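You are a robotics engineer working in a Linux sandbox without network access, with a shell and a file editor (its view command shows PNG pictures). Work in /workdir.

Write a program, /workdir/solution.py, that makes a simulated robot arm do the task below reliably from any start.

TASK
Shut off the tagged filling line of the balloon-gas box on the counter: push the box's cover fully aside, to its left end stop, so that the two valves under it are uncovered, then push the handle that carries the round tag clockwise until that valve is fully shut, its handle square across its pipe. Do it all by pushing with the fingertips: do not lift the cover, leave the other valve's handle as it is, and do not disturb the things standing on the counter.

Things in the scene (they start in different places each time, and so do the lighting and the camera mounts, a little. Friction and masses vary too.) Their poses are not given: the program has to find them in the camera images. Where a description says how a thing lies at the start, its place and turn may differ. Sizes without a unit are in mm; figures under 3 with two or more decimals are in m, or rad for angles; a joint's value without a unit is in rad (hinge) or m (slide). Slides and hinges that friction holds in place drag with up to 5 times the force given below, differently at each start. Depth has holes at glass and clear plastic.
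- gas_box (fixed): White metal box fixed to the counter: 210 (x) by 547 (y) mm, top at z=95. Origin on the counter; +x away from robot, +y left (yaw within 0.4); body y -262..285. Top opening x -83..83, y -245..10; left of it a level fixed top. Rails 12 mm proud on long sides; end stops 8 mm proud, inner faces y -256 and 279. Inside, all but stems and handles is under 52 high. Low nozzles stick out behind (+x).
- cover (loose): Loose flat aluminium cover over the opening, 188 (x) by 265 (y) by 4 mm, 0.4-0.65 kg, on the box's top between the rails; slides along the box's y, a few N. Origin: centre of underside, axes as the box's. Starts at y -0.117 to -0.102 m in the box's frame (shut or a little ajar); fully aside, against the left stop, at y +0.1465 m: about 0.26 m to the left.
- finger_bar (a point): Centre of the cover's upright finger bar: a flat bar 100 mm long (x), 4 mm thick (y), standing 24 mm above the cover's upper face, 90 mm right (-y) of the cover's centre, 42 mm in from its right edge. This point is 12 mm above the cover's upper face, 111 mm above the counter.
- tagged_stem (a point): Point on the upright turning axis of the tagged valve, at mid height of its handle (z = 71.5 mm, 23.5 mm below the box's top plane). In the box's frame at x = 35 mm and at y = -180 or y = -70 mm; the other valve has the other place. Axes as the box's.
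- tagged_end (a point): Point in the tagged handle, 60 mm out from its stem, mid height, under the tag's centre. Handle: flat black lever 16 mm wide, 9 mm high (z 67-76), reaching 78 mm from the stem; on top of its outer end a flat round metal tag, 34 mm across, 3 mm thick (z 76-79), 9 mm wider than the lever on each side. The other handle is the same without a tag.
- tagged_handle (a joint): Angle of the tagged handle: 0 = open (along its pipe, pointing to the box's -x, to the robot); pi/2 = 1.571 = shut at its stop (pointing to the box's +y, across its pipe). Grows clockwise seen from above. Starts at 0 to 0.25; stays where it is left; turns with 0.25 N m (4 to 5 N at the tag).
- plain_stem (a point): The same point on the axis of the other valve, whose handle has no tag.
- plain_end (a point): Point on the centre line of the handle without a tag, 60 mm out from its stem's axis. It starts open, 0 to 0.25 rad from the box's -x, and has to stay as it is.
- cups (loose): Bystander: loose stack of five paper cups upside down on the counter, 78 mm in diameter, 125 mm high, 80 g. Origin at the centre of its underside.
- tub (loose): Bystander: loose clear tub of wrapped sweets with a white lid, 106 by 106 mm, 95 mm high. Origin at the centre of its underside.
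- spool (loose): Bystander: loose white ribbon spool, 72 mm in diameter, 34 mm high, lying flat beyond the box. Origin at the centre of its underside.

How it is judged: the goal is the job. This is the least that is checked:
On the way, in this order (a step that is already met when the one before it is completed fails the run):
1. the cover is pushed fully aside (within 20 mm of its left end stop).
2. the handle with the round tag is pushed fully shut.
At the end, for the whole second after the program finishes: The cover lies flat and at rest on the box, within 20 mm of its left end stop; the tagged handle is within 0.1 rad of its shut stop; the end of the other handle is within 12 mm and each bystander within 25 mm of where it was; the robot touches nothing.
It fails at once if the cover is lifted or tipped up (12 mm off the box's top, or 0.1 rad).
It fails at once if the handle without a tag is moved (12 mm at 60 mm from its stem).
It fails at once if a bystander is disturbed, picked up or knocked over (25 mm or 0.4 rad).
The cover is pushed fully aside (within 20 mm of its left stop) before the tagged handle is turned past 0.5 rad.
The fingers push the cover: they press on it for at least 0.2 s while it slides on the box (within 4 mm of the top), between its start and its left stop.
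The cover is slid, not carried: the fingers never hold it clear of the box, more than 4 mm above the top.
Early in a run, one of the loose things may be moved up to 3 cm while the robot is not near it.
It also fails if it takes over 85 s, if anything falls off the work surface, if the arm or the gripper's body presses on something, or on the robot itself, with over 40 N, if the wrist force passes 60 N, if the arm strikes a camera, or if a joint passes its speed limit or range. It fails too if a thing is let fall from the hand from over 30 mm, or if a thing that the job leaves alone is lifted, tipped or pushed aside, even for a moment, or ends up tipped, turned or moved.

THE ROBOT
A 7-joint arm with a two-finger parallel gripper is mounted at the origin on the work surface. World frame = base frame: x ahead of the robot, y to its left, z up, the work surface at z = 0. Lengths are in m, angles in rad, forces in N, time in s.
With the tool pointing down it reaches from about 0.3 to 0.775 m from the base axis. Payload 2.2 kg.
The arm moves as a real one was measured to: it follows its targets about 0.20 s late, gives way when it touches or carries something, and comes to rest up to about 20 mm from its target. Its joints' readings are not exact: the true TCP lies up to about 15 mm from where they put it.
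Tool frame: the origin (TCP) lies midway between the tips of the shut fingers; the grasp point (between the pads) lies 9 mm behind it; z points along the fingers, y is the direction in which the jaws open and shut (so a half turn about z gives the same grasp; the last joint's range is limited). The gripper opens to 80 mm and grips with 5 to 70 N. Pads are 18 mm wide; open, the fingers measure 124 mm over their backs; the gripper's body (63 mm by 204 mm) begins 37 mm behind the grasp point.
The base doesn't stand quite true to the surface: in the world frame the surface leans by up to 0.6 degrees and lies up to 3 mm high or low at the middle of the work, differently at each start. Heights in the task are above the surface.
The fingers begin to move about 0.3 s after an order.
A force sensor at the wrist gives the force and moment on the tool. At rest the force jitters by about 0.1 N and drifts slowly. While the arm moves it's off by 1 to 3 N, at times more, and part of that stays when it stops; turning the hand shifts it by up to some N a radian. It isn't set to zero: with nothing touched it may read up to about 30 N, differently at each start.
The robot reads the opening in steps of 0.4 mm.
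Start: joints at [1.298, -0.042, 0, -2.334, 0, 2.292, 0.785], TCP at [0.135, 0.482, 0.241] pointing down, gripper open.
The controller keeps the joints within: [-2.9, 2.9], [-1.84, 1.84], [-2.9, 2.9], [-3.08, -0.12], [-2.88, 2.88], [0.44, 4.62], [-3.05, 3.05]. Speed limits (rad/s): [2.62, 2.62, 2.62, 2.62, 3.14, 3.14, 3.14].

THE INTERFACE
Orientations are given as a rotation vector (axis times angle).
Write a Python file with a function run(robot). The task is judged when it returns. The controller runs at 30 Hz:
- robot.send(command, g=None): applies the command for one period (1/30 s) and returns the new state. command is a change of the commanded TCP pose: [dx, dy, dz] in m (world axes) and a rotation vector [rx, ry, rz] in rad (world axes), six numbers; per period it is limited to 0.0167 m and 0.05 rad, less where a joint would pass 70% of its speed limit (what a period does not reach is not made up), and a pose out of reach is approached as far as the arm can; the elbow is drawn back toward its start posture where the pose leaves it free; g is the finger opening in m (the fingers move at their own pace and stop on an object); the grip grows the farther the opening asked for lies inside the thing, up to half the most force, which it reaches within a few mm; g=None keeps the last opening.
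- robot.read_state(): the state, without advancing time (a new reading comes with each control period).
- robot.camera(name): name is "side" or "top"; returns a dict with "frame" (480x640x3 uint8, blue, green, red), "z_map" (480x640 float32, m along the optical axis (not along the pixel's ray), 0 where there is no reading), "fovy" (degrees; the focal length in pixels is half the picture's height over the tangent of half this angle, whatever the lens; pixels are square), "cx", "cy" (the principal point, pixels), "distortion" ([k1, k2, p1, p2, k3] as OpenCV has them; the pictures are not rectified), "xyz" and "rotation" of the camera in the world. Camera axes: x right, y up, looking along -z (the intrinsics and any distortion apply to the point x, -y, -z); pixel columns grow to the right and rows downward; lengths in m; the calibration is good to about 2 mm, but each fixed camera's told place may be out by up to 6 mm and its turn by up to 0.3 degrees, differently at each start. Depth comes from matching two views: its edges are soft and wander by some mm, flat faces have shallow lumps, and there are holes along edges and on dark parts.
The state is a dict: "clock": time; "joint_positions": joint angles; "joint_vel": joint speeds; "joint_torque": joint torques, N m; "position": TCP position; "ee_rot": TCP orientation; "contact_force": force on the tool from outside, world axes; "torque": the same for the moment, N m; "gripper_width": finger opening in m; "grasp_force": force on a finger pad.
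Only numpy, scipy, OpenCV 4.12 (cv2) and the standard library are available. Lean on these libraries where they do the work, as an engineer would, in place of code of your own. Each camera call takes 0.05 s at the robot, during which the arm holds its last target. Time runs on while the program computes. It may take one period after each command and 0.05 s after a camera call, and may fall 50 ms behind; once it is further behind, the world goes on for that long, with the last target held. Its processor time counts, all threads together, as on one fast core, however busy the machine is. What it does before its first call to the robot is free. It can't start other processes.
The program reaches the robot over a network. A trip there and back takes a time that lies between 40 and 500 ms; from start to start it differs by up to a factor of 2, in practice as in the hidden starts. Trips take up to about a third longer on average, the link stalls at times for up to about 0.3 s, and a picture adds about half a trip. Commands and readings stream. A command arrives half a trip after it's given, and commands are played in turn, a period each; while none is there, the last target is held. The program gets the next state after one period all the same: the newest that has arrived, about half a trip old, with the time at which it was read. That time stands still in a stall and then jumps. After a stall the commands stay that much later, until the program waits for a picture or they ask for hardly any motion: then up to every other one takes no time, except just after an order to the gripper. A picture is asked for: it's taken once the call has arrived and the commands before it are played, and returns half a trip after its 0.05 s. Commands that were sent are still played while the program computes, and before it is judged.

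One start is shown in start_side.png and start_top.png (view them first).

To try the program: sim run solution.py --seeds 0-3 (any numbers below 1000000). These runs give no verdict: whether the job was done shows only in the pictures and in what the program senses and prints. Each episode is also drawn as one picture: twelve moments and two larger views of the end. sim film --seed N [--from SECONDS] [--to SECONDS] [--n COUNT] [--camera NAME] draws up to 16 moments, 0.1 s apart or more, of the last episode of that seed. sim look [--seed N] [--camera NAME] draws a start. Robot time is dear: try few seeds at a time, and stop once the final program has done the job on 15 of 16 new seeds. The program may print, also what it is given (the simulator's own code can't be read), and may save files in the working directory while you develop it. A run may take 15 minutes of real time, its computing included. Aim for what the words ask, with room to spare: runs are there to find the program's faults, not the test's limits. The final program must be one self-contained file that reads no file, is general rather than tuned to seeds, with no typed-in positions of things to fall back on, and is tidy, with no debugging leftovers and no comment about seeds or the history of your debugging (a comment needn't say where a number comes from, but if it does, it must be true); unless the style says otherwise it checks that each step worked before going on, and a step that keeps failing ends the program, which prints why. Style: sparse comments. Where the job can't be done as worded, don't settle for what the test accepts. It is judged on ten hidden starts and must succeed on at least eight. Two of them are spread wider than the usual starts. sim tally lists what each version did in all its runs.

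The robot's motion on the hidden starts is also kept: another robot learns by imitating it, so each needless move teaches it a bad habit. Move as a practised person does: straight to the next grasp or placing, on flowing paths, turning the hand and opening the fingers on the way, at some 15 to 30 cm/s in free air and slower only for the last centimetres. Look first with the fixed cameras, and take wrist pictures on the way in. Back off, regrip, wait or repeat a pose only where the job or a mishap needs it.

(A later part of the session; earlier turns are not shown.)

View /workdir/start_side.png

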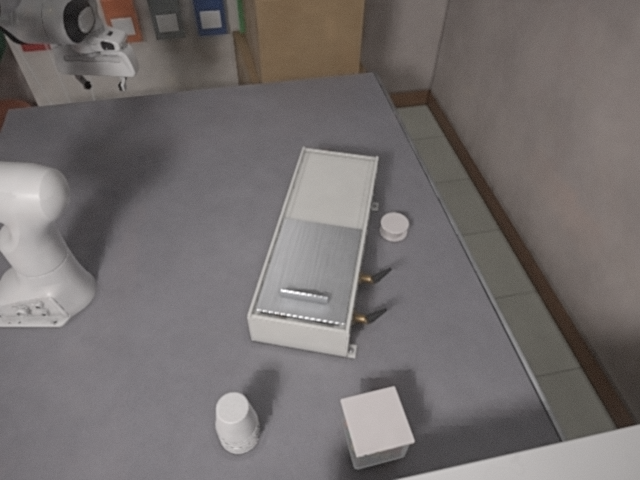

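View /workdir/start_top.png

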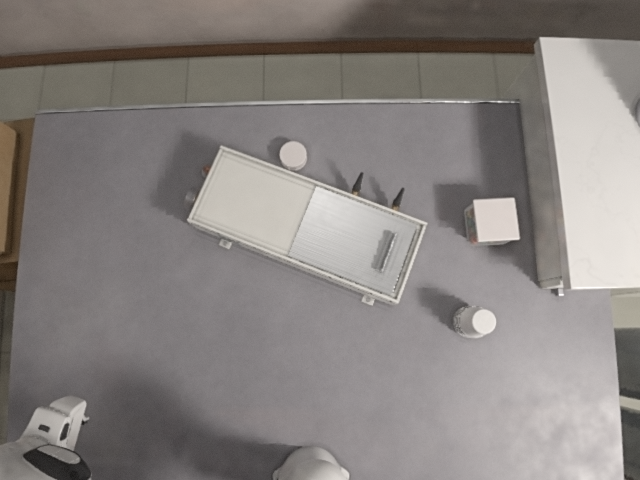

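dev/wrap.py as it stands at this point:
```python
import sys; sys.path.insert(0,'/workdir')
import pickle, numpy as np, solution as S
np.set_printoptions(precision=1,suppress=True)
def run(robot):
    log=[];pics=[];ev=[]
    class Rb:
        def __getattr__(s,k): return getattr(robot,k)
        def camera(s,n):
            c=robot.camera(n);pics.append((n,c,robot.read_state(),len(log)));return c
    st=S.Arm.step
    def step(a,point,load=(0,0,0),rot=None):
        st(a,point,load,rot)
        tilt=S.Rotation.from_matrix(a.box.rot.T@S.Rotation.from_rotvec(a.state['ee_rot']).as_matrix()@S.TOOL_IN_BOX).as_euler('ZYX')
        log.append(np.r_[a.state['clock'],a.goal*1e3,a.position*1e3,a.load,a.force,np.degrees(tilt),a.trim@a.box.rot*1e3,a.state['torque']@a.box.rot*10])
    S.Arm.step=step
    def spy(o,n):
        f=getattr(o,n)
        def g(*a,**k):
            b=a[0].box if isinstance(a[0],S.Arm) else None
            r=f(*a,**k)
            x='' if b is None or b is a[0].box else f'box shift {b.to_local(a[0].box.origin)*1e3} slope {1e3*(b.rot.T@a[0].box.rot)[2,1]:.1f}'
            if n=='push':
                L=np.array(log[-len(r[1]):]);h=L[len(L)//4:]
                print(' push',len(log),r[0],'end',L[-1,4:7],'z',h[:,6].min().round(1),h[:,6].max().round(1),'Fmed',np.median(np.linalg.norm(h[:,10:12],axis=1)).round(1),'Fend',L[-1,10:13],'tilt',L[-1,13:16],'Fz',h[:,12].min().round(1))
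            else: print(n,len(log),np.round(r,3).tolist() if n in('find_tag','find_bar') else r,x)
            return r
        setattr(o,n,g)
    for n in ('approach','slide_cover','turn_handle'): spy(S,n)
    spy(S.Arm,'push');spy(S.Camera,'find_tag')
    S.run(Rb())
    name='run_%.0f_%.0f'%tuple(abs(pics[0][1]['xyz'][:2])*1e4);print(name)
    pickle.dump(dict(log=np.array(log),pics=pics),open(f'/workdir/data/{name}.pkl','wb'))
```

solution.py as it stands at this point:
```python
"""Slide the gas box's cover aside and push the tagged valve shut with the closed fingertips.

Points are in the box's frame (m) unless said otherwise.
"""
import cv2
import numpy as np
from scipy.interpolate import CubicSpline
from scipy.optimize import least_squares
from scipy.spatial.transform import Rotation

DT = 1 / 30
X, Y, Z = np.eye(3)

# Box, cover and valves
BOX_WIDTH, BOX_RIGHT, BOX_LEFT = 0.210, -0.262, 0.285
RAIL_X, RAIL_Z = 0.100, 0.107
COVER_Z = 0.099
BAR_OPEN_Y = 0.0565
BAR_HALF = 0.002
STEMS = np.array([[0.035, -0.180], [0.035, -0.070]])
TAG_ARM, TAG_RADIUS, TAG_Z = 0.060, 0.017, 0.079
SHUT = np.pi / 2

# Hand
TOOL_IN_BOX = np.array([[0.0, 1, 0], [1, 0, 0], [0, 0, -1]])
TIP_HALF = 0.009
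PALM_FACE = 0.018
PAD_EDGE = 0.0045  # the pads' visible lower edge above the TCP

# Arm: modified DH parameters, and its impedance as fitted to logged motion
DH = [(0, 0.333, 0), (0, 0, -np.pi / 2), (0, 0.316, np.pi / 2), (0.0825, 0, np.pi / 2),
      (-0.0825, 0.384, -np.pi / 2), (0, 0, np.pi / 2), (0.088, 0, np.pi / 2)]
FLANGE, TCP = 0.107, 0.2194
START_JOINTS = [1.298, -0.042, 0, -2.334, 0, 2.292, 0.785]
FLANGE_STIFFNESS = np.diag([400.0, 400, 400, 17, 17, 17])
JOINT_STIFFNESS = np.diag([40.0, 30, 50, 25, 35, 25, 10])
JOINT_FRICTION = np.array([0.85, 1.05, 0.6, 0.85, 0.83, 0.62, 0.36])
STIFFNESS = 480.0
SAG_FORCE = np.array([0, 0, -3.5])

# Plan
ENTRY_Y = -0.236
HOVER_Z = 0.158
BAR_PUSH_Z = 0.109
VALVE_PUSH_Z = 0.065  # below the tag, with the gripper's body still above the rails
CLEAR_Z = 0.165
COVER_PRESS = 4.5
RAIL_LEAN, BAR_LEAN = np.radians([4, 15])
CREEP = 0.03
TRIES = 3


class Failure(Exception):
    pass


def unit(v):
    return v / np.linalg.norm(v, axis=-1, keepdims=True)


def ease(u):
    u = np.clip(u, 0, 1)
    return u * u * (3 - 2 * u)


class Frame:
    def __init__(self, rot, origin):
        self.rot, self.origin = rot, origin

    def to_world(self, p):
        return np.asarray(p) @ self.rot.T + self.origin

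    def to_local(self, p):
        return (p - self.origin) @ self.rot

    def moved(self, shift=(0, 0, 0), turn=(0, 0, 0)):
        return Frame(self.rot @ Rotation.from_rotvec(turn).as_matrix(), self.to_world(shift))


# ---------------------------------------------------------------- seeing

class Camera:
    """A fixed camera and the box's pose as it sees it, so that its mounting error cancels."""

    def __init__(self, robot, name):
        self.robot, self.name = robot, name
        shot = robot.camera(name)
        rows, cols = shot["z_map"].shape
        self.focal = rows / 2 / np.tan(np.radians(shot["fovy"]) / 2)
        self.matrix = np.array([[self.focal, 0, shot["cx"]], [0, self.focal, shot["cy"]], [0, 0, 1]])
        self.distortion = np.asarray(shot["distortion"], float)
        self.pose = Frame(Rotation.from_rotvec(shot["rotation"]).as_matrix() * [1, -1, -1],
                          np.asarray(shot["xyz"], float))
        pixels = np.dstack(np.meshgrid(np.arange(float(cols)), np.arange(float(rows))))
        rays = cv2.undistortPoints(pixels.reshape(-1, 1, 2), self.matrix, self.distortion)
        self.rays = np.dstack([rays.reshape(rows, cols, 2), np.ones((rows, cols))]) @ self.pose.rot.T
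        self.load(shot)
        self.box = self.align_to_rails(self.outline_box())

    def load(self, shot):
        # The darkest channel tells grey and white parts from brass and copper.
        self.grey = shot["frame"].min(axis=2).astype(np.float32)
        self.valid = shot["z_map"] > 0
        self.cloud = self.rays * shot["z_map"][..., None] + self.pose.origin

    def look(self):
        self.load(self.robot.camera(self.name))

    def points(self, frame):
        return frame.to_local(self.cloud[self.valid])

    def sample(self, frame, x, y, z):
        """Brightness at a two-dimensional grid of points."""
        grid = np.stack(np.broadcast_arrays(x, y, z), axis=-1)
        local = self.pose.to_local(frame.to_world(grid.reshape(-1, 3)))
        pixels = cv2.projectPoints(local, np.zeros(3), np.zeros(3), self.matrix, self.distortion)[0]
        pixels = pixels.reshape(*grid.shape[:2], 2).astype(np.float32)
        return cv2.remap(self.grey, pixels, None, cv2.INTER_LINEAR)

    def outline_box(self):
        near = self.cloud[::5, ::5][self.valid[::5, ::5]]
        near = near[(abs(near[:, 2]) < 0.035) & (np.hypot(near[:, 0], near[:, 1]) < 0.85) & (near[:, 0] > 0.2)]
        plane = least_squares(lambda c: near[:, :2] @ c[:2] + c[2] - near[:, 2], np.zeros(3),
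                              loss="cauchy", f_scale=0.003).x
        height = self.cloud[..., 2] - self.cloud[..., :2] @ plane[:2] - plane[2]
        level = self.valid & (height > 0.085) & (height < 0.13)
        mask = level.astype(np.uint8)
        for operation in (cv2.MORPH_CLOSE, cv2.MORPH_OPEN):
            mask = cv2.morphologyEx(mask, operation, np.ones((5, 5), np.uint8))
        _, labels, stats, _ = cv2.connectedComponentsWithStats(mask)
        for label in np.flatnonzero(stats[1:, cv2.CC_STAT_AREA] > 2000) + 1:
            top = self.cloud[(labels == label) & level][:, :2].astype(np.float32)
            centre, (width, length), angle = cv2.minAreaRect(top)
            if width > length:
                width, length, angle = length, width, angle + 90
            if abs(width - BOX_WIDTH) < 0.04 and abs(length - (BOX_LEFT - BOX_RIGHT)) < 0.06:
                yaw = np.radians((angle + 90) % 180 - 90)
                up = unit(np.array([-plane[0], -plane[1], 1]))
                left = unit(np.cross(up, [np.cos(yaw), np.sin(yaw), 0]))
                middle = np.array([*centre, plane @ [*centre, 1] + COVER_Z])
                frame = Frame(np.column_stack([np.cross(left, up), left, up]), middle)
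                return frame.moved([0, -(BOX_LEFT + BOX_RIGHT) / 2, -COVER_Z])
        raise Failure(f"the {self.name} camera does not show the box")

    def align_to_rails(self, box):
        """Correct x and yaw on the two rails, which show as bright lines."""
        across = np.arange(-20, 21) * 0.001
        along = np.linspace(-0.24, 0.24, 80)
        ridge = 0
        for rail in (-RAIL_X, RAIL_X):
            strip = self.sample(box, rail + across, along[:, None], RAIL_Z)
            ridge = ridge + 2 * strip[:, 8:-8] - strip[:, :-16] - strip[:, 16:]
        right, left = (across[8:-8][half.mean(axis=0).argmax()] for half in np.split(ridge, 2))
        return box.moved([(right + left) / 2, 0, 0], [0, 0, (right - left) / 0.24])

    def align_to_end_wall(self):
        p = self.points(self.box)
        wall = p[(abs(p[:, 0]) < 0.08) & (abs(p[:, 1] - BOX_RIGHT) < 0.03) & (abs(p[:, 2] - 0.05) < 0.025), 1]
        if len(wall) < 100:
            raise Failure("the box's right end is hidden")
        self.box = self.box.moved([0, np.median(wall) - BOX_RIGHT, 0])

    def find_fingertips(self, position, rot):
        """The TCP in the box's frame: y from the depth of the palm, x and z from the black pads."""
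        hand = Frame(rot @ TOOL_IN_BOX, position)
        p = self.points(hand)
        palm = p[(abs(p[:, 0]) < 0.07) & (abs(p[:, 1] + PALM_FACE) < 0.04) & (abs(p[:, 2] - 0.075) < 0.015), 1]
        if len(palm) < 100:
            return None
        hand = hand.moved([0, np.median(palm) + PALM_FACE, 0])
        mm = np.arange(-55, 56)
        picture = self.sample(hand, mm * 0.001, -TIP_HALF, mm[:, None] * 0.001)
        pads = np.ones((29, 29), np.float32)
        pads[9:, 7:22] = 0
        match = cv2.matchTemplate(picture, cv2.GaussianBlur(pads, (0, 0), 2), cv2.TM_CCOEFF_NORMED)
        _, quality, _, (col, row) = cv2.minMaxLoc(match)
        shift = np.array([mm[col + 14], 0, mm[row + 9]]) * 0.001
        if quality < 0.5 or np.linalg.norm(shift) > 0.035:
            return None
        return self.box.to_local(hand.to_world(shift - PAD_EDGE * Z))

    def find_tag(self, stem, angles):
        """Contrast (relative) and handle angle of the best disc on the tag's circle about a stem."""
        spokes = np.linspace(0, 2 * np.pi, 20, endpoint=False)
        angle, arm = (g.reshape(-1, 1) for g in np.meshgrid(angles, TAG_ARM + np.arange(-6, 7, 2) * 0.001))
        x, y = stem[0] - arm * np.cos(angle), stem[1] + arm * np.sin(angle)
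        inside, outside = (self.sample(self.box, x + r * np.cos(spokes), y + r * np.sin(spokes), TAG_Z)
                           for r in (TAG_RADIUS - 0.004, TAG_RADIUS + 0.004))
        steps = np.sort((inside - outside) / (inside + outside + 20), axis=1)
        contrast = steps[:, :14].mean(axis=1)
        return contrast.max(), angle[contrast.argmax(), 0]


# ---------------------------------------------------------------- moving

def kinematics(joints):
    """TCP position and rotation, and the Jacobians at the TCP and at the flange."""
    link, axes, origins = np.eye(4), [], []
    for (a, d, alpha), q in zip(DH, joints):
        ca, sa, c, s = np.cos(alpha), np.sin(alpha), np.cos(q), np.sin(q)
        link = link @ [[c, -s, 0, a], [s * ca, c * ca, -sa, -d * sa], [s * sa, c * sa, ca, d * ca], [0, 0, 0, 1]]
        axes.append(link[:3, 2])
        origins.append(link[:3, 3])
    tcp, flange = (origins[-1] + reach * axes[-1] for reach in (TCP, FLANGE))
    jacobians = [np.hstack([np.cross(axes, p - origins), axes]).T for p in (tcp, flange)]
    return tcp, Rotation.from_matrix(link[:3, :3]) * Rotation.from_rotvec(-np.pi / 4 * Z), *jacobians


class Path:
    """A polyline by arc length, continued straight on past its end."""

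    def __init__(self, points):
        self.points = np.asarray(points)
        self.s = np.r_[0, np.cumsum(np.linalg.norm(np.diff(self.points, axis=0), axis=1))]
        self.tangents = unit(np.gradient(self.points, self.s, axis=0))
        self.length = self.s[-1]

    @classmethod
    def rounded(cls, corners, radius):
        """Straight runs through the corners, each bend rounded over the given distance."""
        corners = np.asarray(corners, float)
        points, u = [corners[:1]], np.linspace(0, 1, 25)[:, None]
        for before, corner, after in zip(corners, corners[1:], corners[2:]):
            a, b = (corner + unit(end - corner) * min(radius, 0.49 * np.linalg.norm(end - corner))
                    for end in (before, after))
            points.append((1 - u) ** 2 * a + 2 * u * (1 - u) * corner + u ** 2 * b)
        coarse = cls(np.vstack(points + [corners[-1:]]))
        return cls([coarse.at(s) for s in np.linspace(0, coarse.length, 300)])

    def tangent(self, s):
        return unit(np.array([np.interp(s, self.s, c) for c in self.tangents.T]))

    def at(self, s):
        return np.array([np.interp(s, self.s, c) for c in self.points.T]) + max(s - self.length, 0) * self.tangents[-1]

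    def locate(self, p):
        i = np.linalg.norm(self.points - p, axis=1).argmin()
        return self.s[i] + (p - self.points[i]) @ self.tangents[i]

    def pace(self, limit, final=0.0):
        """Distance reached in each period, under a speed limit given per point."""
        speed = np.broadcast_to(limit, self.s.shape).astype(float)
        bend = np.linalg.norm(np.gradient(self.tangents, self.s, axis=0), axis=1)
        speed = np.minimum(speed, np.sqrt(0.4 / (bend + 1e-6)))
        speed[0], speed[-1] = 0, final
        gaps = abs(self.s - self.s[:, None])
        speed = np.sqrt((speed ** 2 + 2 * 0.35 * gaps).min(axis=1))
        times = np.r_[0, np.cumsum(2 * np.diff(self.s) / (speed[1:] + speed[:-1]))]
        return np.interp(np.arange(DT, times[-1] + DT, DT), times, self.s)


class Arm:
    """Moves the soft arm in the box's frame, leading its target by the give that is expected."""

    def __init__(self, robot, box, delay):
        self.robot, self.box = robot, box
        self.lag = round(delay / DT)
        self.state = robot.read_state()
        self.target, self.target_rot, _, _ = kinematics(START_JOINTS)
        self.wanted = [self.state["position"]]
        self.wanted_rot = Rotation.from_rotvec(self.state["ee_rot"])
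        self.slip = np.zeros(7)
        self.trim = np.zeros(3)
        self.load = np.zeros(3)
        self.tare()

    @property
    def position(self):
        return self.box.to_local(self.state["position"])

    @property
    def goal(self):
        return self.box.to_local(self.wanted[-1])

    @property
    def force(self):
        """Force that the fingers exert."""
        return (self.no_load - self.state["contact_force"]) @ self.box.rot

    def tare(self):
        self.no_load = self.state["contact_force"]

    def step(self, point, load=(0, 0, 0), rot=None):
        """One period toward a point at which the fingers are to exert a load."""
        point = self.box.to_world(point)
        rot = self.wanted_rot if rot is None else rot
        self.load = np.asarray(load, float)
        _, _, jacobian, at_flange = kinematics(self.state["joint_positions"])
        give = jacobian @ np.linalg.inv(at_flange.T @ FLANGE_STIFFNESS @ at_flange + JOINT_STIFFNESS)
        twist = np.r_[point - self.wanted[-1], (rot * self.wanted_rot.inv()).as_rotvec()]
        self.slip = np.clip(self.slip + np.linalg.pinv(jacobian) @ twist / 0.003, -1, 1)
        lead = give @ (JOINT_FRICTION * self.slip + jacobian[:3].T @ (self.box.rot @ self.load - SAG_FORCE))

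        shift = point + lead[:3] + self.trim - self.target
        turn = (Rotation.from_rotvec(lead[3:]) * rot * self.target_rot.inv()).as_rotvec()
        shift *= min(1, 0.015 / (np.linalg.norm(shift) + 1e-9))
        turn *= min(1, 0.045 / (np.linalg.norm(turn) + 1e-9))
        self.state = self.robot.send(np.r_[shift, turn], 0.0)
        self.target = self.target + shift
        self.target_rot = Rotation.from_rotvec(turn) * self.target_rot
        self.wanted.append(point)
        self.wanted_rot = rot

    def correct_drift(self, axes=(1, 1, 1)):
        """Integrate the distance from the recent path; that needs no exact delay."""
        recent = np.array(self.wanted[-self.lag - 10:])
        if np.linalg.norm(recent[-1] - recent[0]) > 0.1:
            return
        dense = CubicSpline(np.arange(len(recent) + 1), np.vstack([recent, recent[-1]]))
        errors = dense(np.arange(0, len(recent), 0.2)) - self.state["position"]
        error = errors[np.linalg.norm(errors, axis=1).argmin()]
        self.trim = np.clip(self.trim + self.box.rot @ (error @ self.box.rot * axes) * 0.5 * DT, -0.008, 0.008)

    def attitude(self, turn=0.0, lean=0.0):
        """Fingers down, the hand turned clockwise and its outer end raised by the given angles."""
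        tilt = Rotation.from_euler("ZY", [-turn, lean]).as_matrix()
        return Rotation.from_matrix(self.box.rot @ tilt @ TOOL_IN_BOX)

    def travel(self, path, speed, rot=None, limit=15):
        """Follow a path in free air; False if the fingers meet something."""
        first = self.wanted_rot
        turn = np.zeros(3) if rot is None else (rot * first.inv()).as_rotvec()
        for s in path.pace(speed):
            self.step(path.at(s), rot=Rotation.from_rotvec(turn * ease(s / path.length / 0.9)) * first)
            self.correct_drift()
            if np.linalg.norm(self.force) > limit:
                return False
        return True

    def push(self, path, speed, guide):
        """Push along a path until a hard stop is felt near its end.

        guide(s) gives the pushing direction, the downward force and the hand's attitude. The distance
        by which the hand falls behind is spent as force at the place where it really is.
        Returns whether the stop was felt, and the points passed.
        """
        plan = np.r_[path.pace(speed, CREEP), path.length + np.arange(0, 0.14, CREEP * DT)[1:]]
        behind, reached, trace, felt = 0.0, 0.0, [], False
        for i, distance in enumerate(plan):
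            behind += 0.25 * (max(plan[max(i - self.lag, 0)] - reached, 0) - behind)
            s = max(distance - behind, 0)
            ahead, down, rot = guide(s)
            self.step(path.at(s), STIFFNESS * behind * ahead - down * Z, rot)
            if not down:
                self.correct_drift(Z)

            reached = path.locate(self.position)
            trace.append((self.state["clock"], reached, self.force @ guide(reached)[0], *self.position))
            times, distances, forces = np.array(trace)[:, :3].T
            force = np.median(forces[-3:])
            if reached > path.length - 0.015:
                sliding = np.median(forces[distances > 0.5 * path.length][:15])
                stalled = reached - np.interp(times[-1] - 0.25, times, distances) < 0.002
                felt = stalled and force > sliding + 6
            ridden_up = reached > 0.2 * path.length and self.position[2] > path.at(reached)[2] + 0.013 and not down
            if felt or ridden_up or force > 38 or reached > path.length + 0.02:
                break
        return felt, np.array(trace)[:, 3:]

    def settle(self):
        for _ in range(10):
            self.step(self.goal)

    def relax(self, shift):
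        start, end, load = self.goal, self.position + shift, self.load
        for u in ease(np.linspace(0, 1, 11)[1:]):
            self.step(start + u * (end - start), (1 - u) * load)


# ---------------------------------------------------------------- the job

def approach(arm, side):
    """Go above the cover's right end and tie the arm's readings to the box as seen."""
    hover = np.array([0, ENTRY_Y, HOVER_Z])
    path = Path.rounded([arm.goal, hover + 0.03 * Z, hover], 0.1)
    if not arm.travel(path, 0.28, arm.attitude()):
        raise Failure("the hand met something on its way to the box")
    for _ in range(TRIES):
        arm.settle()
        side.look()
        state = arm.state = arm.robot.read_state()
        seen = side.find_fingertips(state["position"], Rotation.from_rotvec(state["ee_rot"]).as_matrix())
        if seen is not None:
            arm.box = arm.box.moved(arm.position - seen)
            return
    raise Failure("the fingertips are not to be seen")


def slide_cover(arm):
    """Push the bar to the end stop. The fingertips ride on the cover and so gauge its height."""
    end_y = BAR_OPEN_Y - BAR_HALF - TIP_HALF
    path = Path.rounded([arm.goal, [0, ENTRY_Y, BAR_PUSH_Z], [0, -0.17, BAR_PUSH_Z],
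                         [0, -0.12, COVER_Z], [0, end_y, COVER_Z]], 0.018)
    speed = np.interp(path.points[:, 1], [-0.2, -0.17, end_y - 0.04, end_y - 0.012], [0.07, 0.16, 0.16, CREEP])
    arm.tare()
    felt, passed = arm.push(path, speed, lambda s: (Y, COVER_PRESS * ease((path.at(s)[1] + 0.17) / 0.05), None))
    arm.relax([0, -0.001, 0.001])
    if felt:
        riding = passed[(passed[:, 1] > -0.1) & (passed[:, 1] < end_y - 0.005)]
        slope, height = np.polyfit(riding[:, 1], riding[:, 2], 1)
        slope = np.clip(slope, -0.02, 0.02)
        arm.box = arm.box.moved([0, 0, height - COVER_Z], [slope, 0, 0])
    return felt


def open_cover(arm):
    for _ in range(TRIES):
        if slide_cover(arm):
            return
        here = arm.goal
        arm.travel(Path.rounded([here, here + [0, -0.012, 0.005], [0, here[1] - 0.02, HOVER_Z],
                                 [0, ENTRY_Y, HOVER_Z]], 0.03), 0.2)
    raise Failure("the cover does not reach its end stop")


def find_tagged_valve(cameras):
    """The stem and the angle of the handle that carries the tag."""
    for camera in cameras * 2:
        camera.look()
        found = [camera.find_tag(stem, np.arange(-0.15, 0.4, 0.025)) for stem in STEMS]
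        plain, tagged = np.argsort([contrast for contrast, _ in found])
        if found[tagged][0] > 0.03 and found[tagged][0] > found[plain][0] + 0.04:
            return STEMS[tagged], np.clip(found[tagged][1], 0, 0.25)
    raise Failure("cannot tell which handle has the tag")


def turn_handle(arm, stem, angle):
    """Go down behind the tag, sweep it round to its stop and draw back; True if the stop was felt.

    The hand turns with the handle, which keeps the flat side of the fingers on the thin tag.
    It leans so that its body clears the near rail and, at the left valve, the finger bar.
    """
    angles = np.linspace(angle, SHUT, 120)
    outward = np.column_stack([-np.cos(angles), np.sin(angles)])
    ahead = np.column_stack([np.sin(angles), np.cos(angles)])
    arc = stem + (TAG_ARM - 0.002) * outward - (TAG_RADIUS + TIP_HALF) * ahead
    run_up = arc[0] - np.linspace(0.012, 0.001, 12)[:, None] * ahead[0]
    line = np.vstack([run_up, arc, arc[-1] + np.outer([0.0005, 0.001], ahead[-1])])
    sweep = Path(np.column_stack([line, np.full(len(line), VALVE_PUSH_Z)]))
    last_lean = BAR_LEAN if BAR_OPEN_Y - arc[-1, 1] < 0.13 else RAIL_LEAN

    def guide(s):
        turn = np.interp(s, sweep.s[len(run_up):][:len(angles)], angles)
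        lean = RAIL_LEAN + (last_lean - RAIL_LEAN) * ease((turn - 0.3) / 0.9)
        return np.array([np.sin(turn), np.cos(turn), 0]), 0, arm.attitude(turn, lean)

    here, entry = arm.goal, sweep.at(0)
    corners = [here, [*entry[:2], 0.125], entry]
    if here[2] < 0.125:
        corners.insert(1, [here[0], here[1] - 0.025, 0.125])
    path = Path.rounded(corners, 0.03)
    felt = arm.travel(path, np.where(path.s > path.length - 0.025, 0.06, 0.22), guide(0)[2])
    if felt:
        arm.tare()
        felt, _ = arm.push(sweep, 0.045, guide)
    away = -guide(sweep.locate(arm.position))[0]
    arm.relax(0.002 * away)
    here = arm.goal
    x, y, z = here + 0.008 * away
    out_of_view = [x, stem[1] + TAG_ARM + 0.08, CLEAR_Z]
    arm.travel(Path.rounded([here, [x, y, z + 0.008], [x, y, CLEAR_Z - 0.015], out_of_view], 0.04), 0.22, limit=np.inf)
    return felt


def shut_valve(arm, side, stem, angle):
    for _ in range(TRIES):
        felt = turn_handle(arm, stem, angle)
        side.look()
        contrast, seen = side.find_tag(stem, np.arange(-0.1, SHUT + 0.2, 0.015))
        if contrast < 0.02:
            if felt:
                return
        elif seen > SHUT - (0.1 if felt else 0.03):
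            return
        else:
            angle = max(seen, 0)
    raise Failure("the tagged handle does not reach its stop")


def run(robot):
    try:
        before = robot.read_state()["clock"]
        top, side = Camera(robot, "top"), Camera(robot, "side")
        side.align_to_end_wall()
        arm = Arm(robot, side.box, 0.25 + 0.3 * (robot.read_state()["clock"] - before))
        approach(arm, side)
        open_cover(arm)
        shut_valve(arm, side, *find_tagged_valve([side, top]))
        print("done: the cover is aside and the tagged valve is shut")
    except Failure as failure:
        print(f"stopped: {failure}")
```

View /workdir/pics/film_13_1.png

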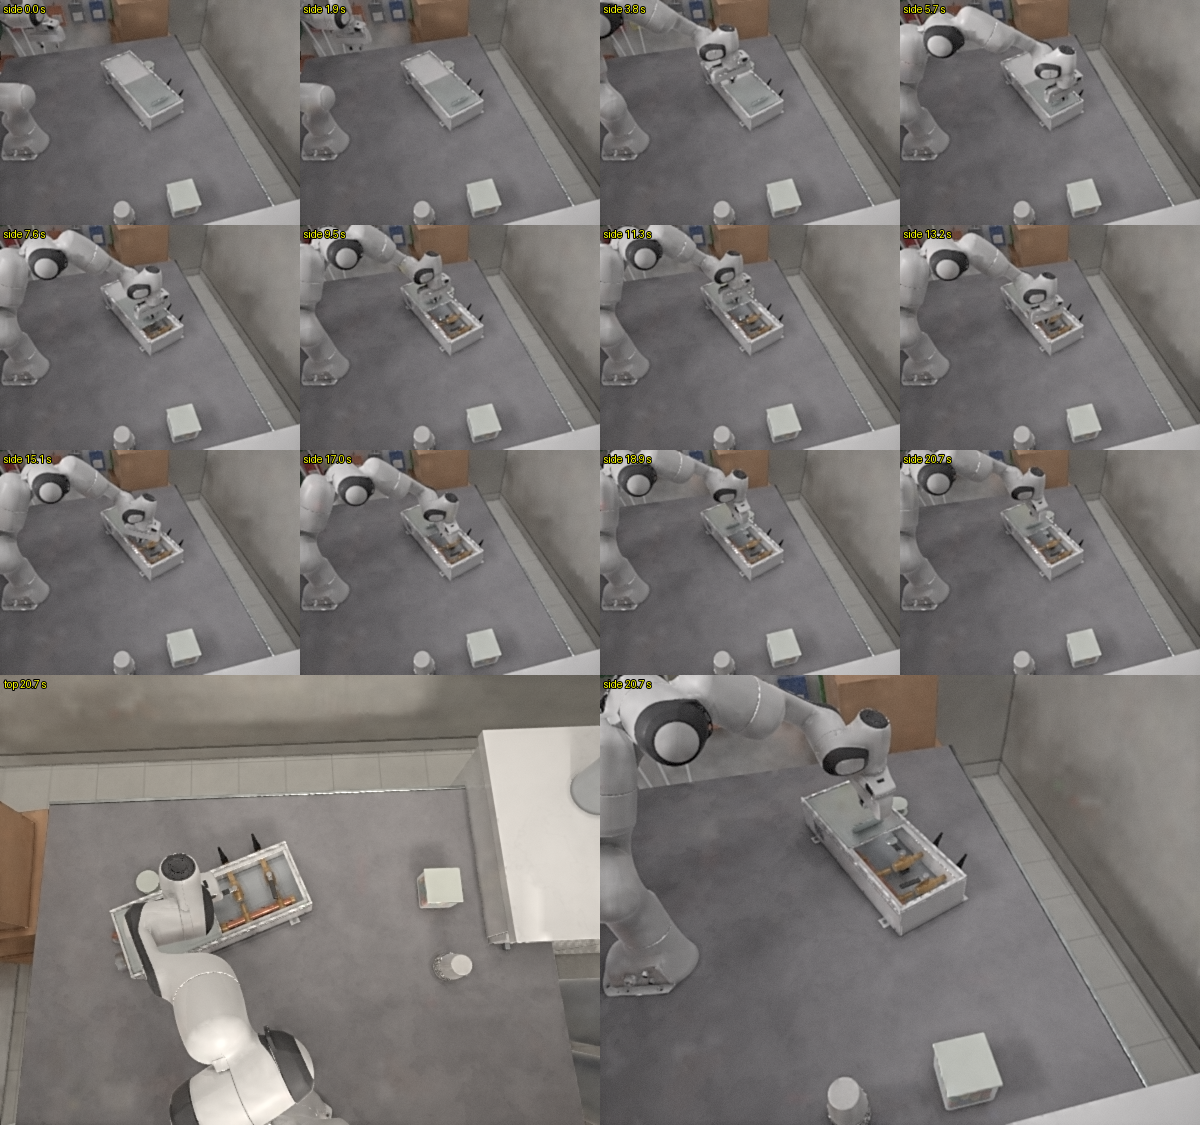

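```bash
cd /workdir; python3 - <<'E'
s=open('solution.py').read()
def rep(a,b):
    global s
    assert s.count(a)==1,a
    s=s.replace(a,b)
def cut(a,b,new):
    global s
    i=s.index(a);j=s.index(b,i);s=s[:i]+new+s[j:]
rep("PAD_EDGE = 0.0045","PAD_EDGE = 0.006")
rep("contrast.argmax(), 0]\n",'''contrast.argmax(), 0]

    def find_bar(self):
        """The finger bar's y, as the highest ridge along the middle of the box."""
        p = self.points(self.box)
        p = p[(abs(p[:, 0]) < 0.045) & (abs(p[:, 1] + 0.075) < 0.16) & (abs(p[:, 2] - 0.11) < 0.018)]
        if len(p) < 60:
            raise Failure("the finger bar is not to be seen")
        return np.median(p[np.argsort(p[:, 2])[-60:], 1])
''')
rep("limit=15","limit=20")
rep("forces[distances > 0.5 * path.length][:15]","forces[distances > path.length - 0.03][:12]")
rep("            if felt or ridden_up or force > 38 or reached","            too_hard = STIFFNESS * behind > 32 or force > 45\n            if felt or ridden_up or too_hard or reached")
cut("def slide_cover","def find_tagged",'''def slide_cover(arm, start_y):
    """Push the bar to the end stop. The fingertips sink onto the cover and so gauge its height."""
    end_y = BAR_OPEN_Y - BAR_HALF - TIP_HALF
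    sink, level, press, pressed, riding = start_y + (end_y - start_y) * np.array([0.2, 0.45, 0.3, 0.6, 0.7])
    path = Path.rounded([arm.goal, [0, start_y, BAR_PUSH_Z], [0, sink, BAR_PUSH_Z],
                         [0, level, COVER_Z], [0, end_y, COVER_Z]], 0.018)
    y = path.points[:, 1]
    speed = np.minimum(np.interp(y - start_y, [0.035, 0.065], [0.07, 0.16]),
                       np.interp(end_y - y, [0.012, 0.04], [CREEP, 0.16]))

    def guide(s):
        return Y, COVER_PRESS * ease((path.at(s)[1] - press) / (pressed - press)), None

    arm.tare()
    felt, passed = arm.push(path, speed, guide)
    arm.relax([0, -0.001, 0.001])
    y, z = passed[(passed[:, 1] > riding) & (passed[:, 1] < end_y + 0.01), 1:].T
    if felt and len(y):
        slope = np.clip(np.polyfit(y, z, 1)[0], -0.015, 0.015) if np.ptp(y) > 0.05 else 0
        arm.box = arm.box.moved([0, 0, np.median(z - slope * y) - COVER_Z], [slope, 0, 0])
    return felt


def open_cover(arm, side):
    start_y = ENTRY_Y
    for _ in range(TRIES):
        if slide_cover(arm, start_y):
            return
        here = arm.goal
        clear = [0, here[1] - 0.012, CLEAR_Z]
        arm.travel(Path.rounded([here, here + [0, -0.012, 0.008], clear], 0.01), 0.2, limit=np.inf)
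        side.look()
        start_y = np.clip(side.find_bar() - 0.035, ENTRY_Y, BAR_OPEN_Y - 0.035)
        arm.travel(Path.rounded([clear, [0, start_y, HOVER_Z - 0.015]], 0), 0.2)
    raise Failure("the cover does not reach its end stop")


''')
rep("open_cover(arm)\n","open_cover(arm, side)\n")
rep("        return np.array([np.sin(turn), np.cos(turn), 0]), 0, arm.attitude(turn, lean)",
"""        # A stiff handle sets off late, so the hand starts its turn late too.
        late = 0.16 * (1 - ease((turn - angle - 0.4) / 0.8))
        return np.array([np.sin(turn), np.cos(turn), 0]), 0, arm.attitude(max(turn - late, angle), lean)""")
rep("arm.push(sweep, 0.045, guide)","arm.push(sweep, 0.04, guide)")
rep("TAG_ARM - 0.002","TAG_ARM - 0.001")
open('solution.py','w').write(s)
w=open('dev/wrap.py').read()
w=w.replace("spy(S.Camera,'find_tag')","spy(S.Camera,'find_tag');spy(S.Camera,'find_bar')")
open('dev/wrap.py','w').write(w)
E
sim run dev/wrap.py --seeds 2-7
```

```text
seed 2: ran (21.27 s, 0.16 s of it while the program computed)
  peaks (forces smoothed over 0.04 s; joint_speed as a share of its limit): {'wrist_N': 23.99, 'joint_speed': 0.25}
  printed:
    approach 114 None box shift [ 0.  -4.5  5. ] slope 0.0
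     push 244 True end [-2.7 45.2 96.1] z 95.8 117.8 Fmed 1.6 Fend [ 1.8  8.3 -3.7] tilt [-0.2  0.8 -0.8] Fz -4.2
    slide_cover 254 True box shift [ 0.   0.  -2.8] slope -8.0
    find_tag 254 [0.012, 0.375] 
    find_tag 254 [0.384, 0.075] 
     push 448 True end [13.3 -8.9 68.9] z 67.1 68.9 Fmed 11.1 Fend [18.4  1.6 -5. ] tilt [-89.8  15.   -0.7] Fz -5.2
    turn_handle 512 True 
    find_tag 512 [0.283, 1.565] 
    done: the cover is aside and the tagged valve is shut
    run_3411_113
seed 3: ran (21.39 s, 0.16 s of it while the program computed)
  peaks (forces smoothed over 0.04 s; joint_speed as a share of its limit): {'wrist_N': 20.92, 'joint_speed': 0.35}
  printed:
    approach 131 None box shift [ 1.9 -5.9  7.9] slope -0.0
     push 260 True end [  0.2  46.3 102.5] z 101.7 111.4 Fmed 2.3 Fend [ 1.8  8.6 -7.6] tilt [-0.2  0.  -0.4] Fz -8.9
    slide_cover 270 True box shift [-0.   0.   3.2] slope 5.7
    find_tag 270 [0.229, 0.175] 
    find_tag 270 [0.036, -0.125] 
     push 465 True end [  10.7 -120.9   65.9] z 65.1 66.1 Fmed 6.2 Fend [13.3  0.9 -3.8] tilt [-89.7   4.4  -0.9] Fz -4.1
    turn_handle 530 True 
    find_tag 530 [0.204, 1.58] 
    done: the cover is aside and the tagged valve is shut
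    run_3441_230
seed 4: ran (20.94 s, 0.15 s of it while the program computed)
  peaks (forces smoothed over 0.04 s; joint_speed as a share of its limit): {'wrist_N': 22.02, 'joint_speed': 0.26}
  printed:
    approach 116 None box shift [ 7.  -0.4  8. ] slope 0.0
     push 243 True end [-1.1 45.1 98.4] z 97.9 117.8 Fmed 1.9 Fend [ 1.9  9.  -5.6] tilt [-0.3  0.6 -0.7] Fz -5.6
    slide_cover 253 True box shift [-0.  -0.  -0.9] slope 3.0
    find_tag 253 [0.3, 0.225] 
    find_tag 253 [0.012, -0.075] 
     push 447 True end [  11.6 -120.4   66.8] z 65.7 66.8 Fmed 9.3 Fend [15.3 -3.8 -3.7] tilt [-89.5   4.1  -0.7] Fz -8.1
    turn_handle 511 True 
    find_tag 511 [0.203, 1.55] 
    done: the cover is aside and the tagged valve is shut
    run_3401_306
seed 5: ran (21.21 s, 0.14 s of it while the program computed)
  peaks (forces smoothed over 0.04 s; joint_speed as a share of its limit): {'wrist_N': 23.09, 'joint_speed': 0.3}
  printed:
    approach 119 None box shift [ 7.  -3.9  2.9] slope -0.0
     push 251 True end [-1.5 46.9 98.9] z 98.6 114.5 Fmed 2.0 Fend [ 1.7  8.1 -5.1] tilt [-0.2  0.6 -0.7] Fz -6.8
    slide_cover 261 True box shift [-0.   0.  -0.3] slope 1.6
    find_tag 261 [0.232, 0.175] 
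    find_tag 261 [0.059, -0.15] 
     push 460 True end [  11.8 -119.    67.5] z 66.4 67.5 Fmed 7.0 Fend [13.2  0.6 -4.9] tilt [-90.1   4.2  -1.3] Fz -7.0
    turn_handle 524 True 
    find_tag 524 [0.15, 1.565] 
    done: the cover is aside and the tagged valve is shut
    run_3420_183
seed 6: ran (21.05 s, 0.12 s of it while the program computed)
  peaks (forces smoothed over 0.04 s; joint_speed as a share of its limit): {'wrist_N': 26.73, 'joint_speed': 0.29}
  printed:
    approach 121 None box shift [  2.  -13.3  14.9] slope 0.0
     push 249 True end [-2.2 48.  97. ] z 96.7 110.3 Fmed 2.2 Fend [ 1.6  8.8 -3.4] tilt [-0.3  0.7 -0.6] Fz -5.5
    slide_cover 259 True box shift [-0.  -0.  -1.5] slope -15.0
    find_tag 259 [0.012, 0.375] 
    find_tag 259 [0.286, 0.225] 
     push 449 True end [11.3 -8.9 68.4] z 66.5 68.4 Fmed 14.0 Fend [ 21.4   4.4 -12.4] tilt [-87.1  15.3  -0.1] Fz -12.4
    turn_handle 513 True 
    find_tag 513 [0.372, 1.565] 
    done: the cover is aside and the tagged valve is shut
    run_3777_359
seed 7: ran (22.79 s, 0.12 s of it while the program computed)
  peaks (forces smoothed over 0.04 s; joint_speed as a share of its limit): {'wrist_N': 33.61, 'joint_speed': 0.26}
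  printed:
    approach 115 None box shift [ 9.  -4.3  7.9] slope -0.0
     push 251 True end [-2.3 49.6 96.6] z 95.9 122.3 Fmed 1.8 Fend [ 1.7  8.3 -3.3] tilt [-0.2  0.7 -0.7] Fz -5.1
    slide_cover 261 True box shift [-0.  -0.  -2.9] slope 5.2
    find_tag 261 [0.003, -0.15] 
    find_tag 261 [0.325, 0.1] 
     push 475 True end [13.3 -4.8 68. ] z 67.0 68.0 Fmed 18.1 Fend [24.8  3.  -5.5] tilt [-89.7  15.1  -1. ] Fz -7.3
    turn_handle 538 True 
    find_tag 538 [0.296, 1.565] 
    done: the cover is aside and the tagged valve is shut
    run_3229_389
seed 2 drawn, picture: /workdir/pics/film_19_2.png
seed 3 drawn, picture: /workdir/pics/film_19_3.png
seed 4 drawn, picture: /workdir/pics/film_19_4.png
seed 5 drawn, picture: /workdir/pics/film_19_5.png
seed 6 drawn, picture: /workdir/pics/film_19_6.png
seed 7 drawn, picture: /workdir/pics/film_19_7.png
6 run
```

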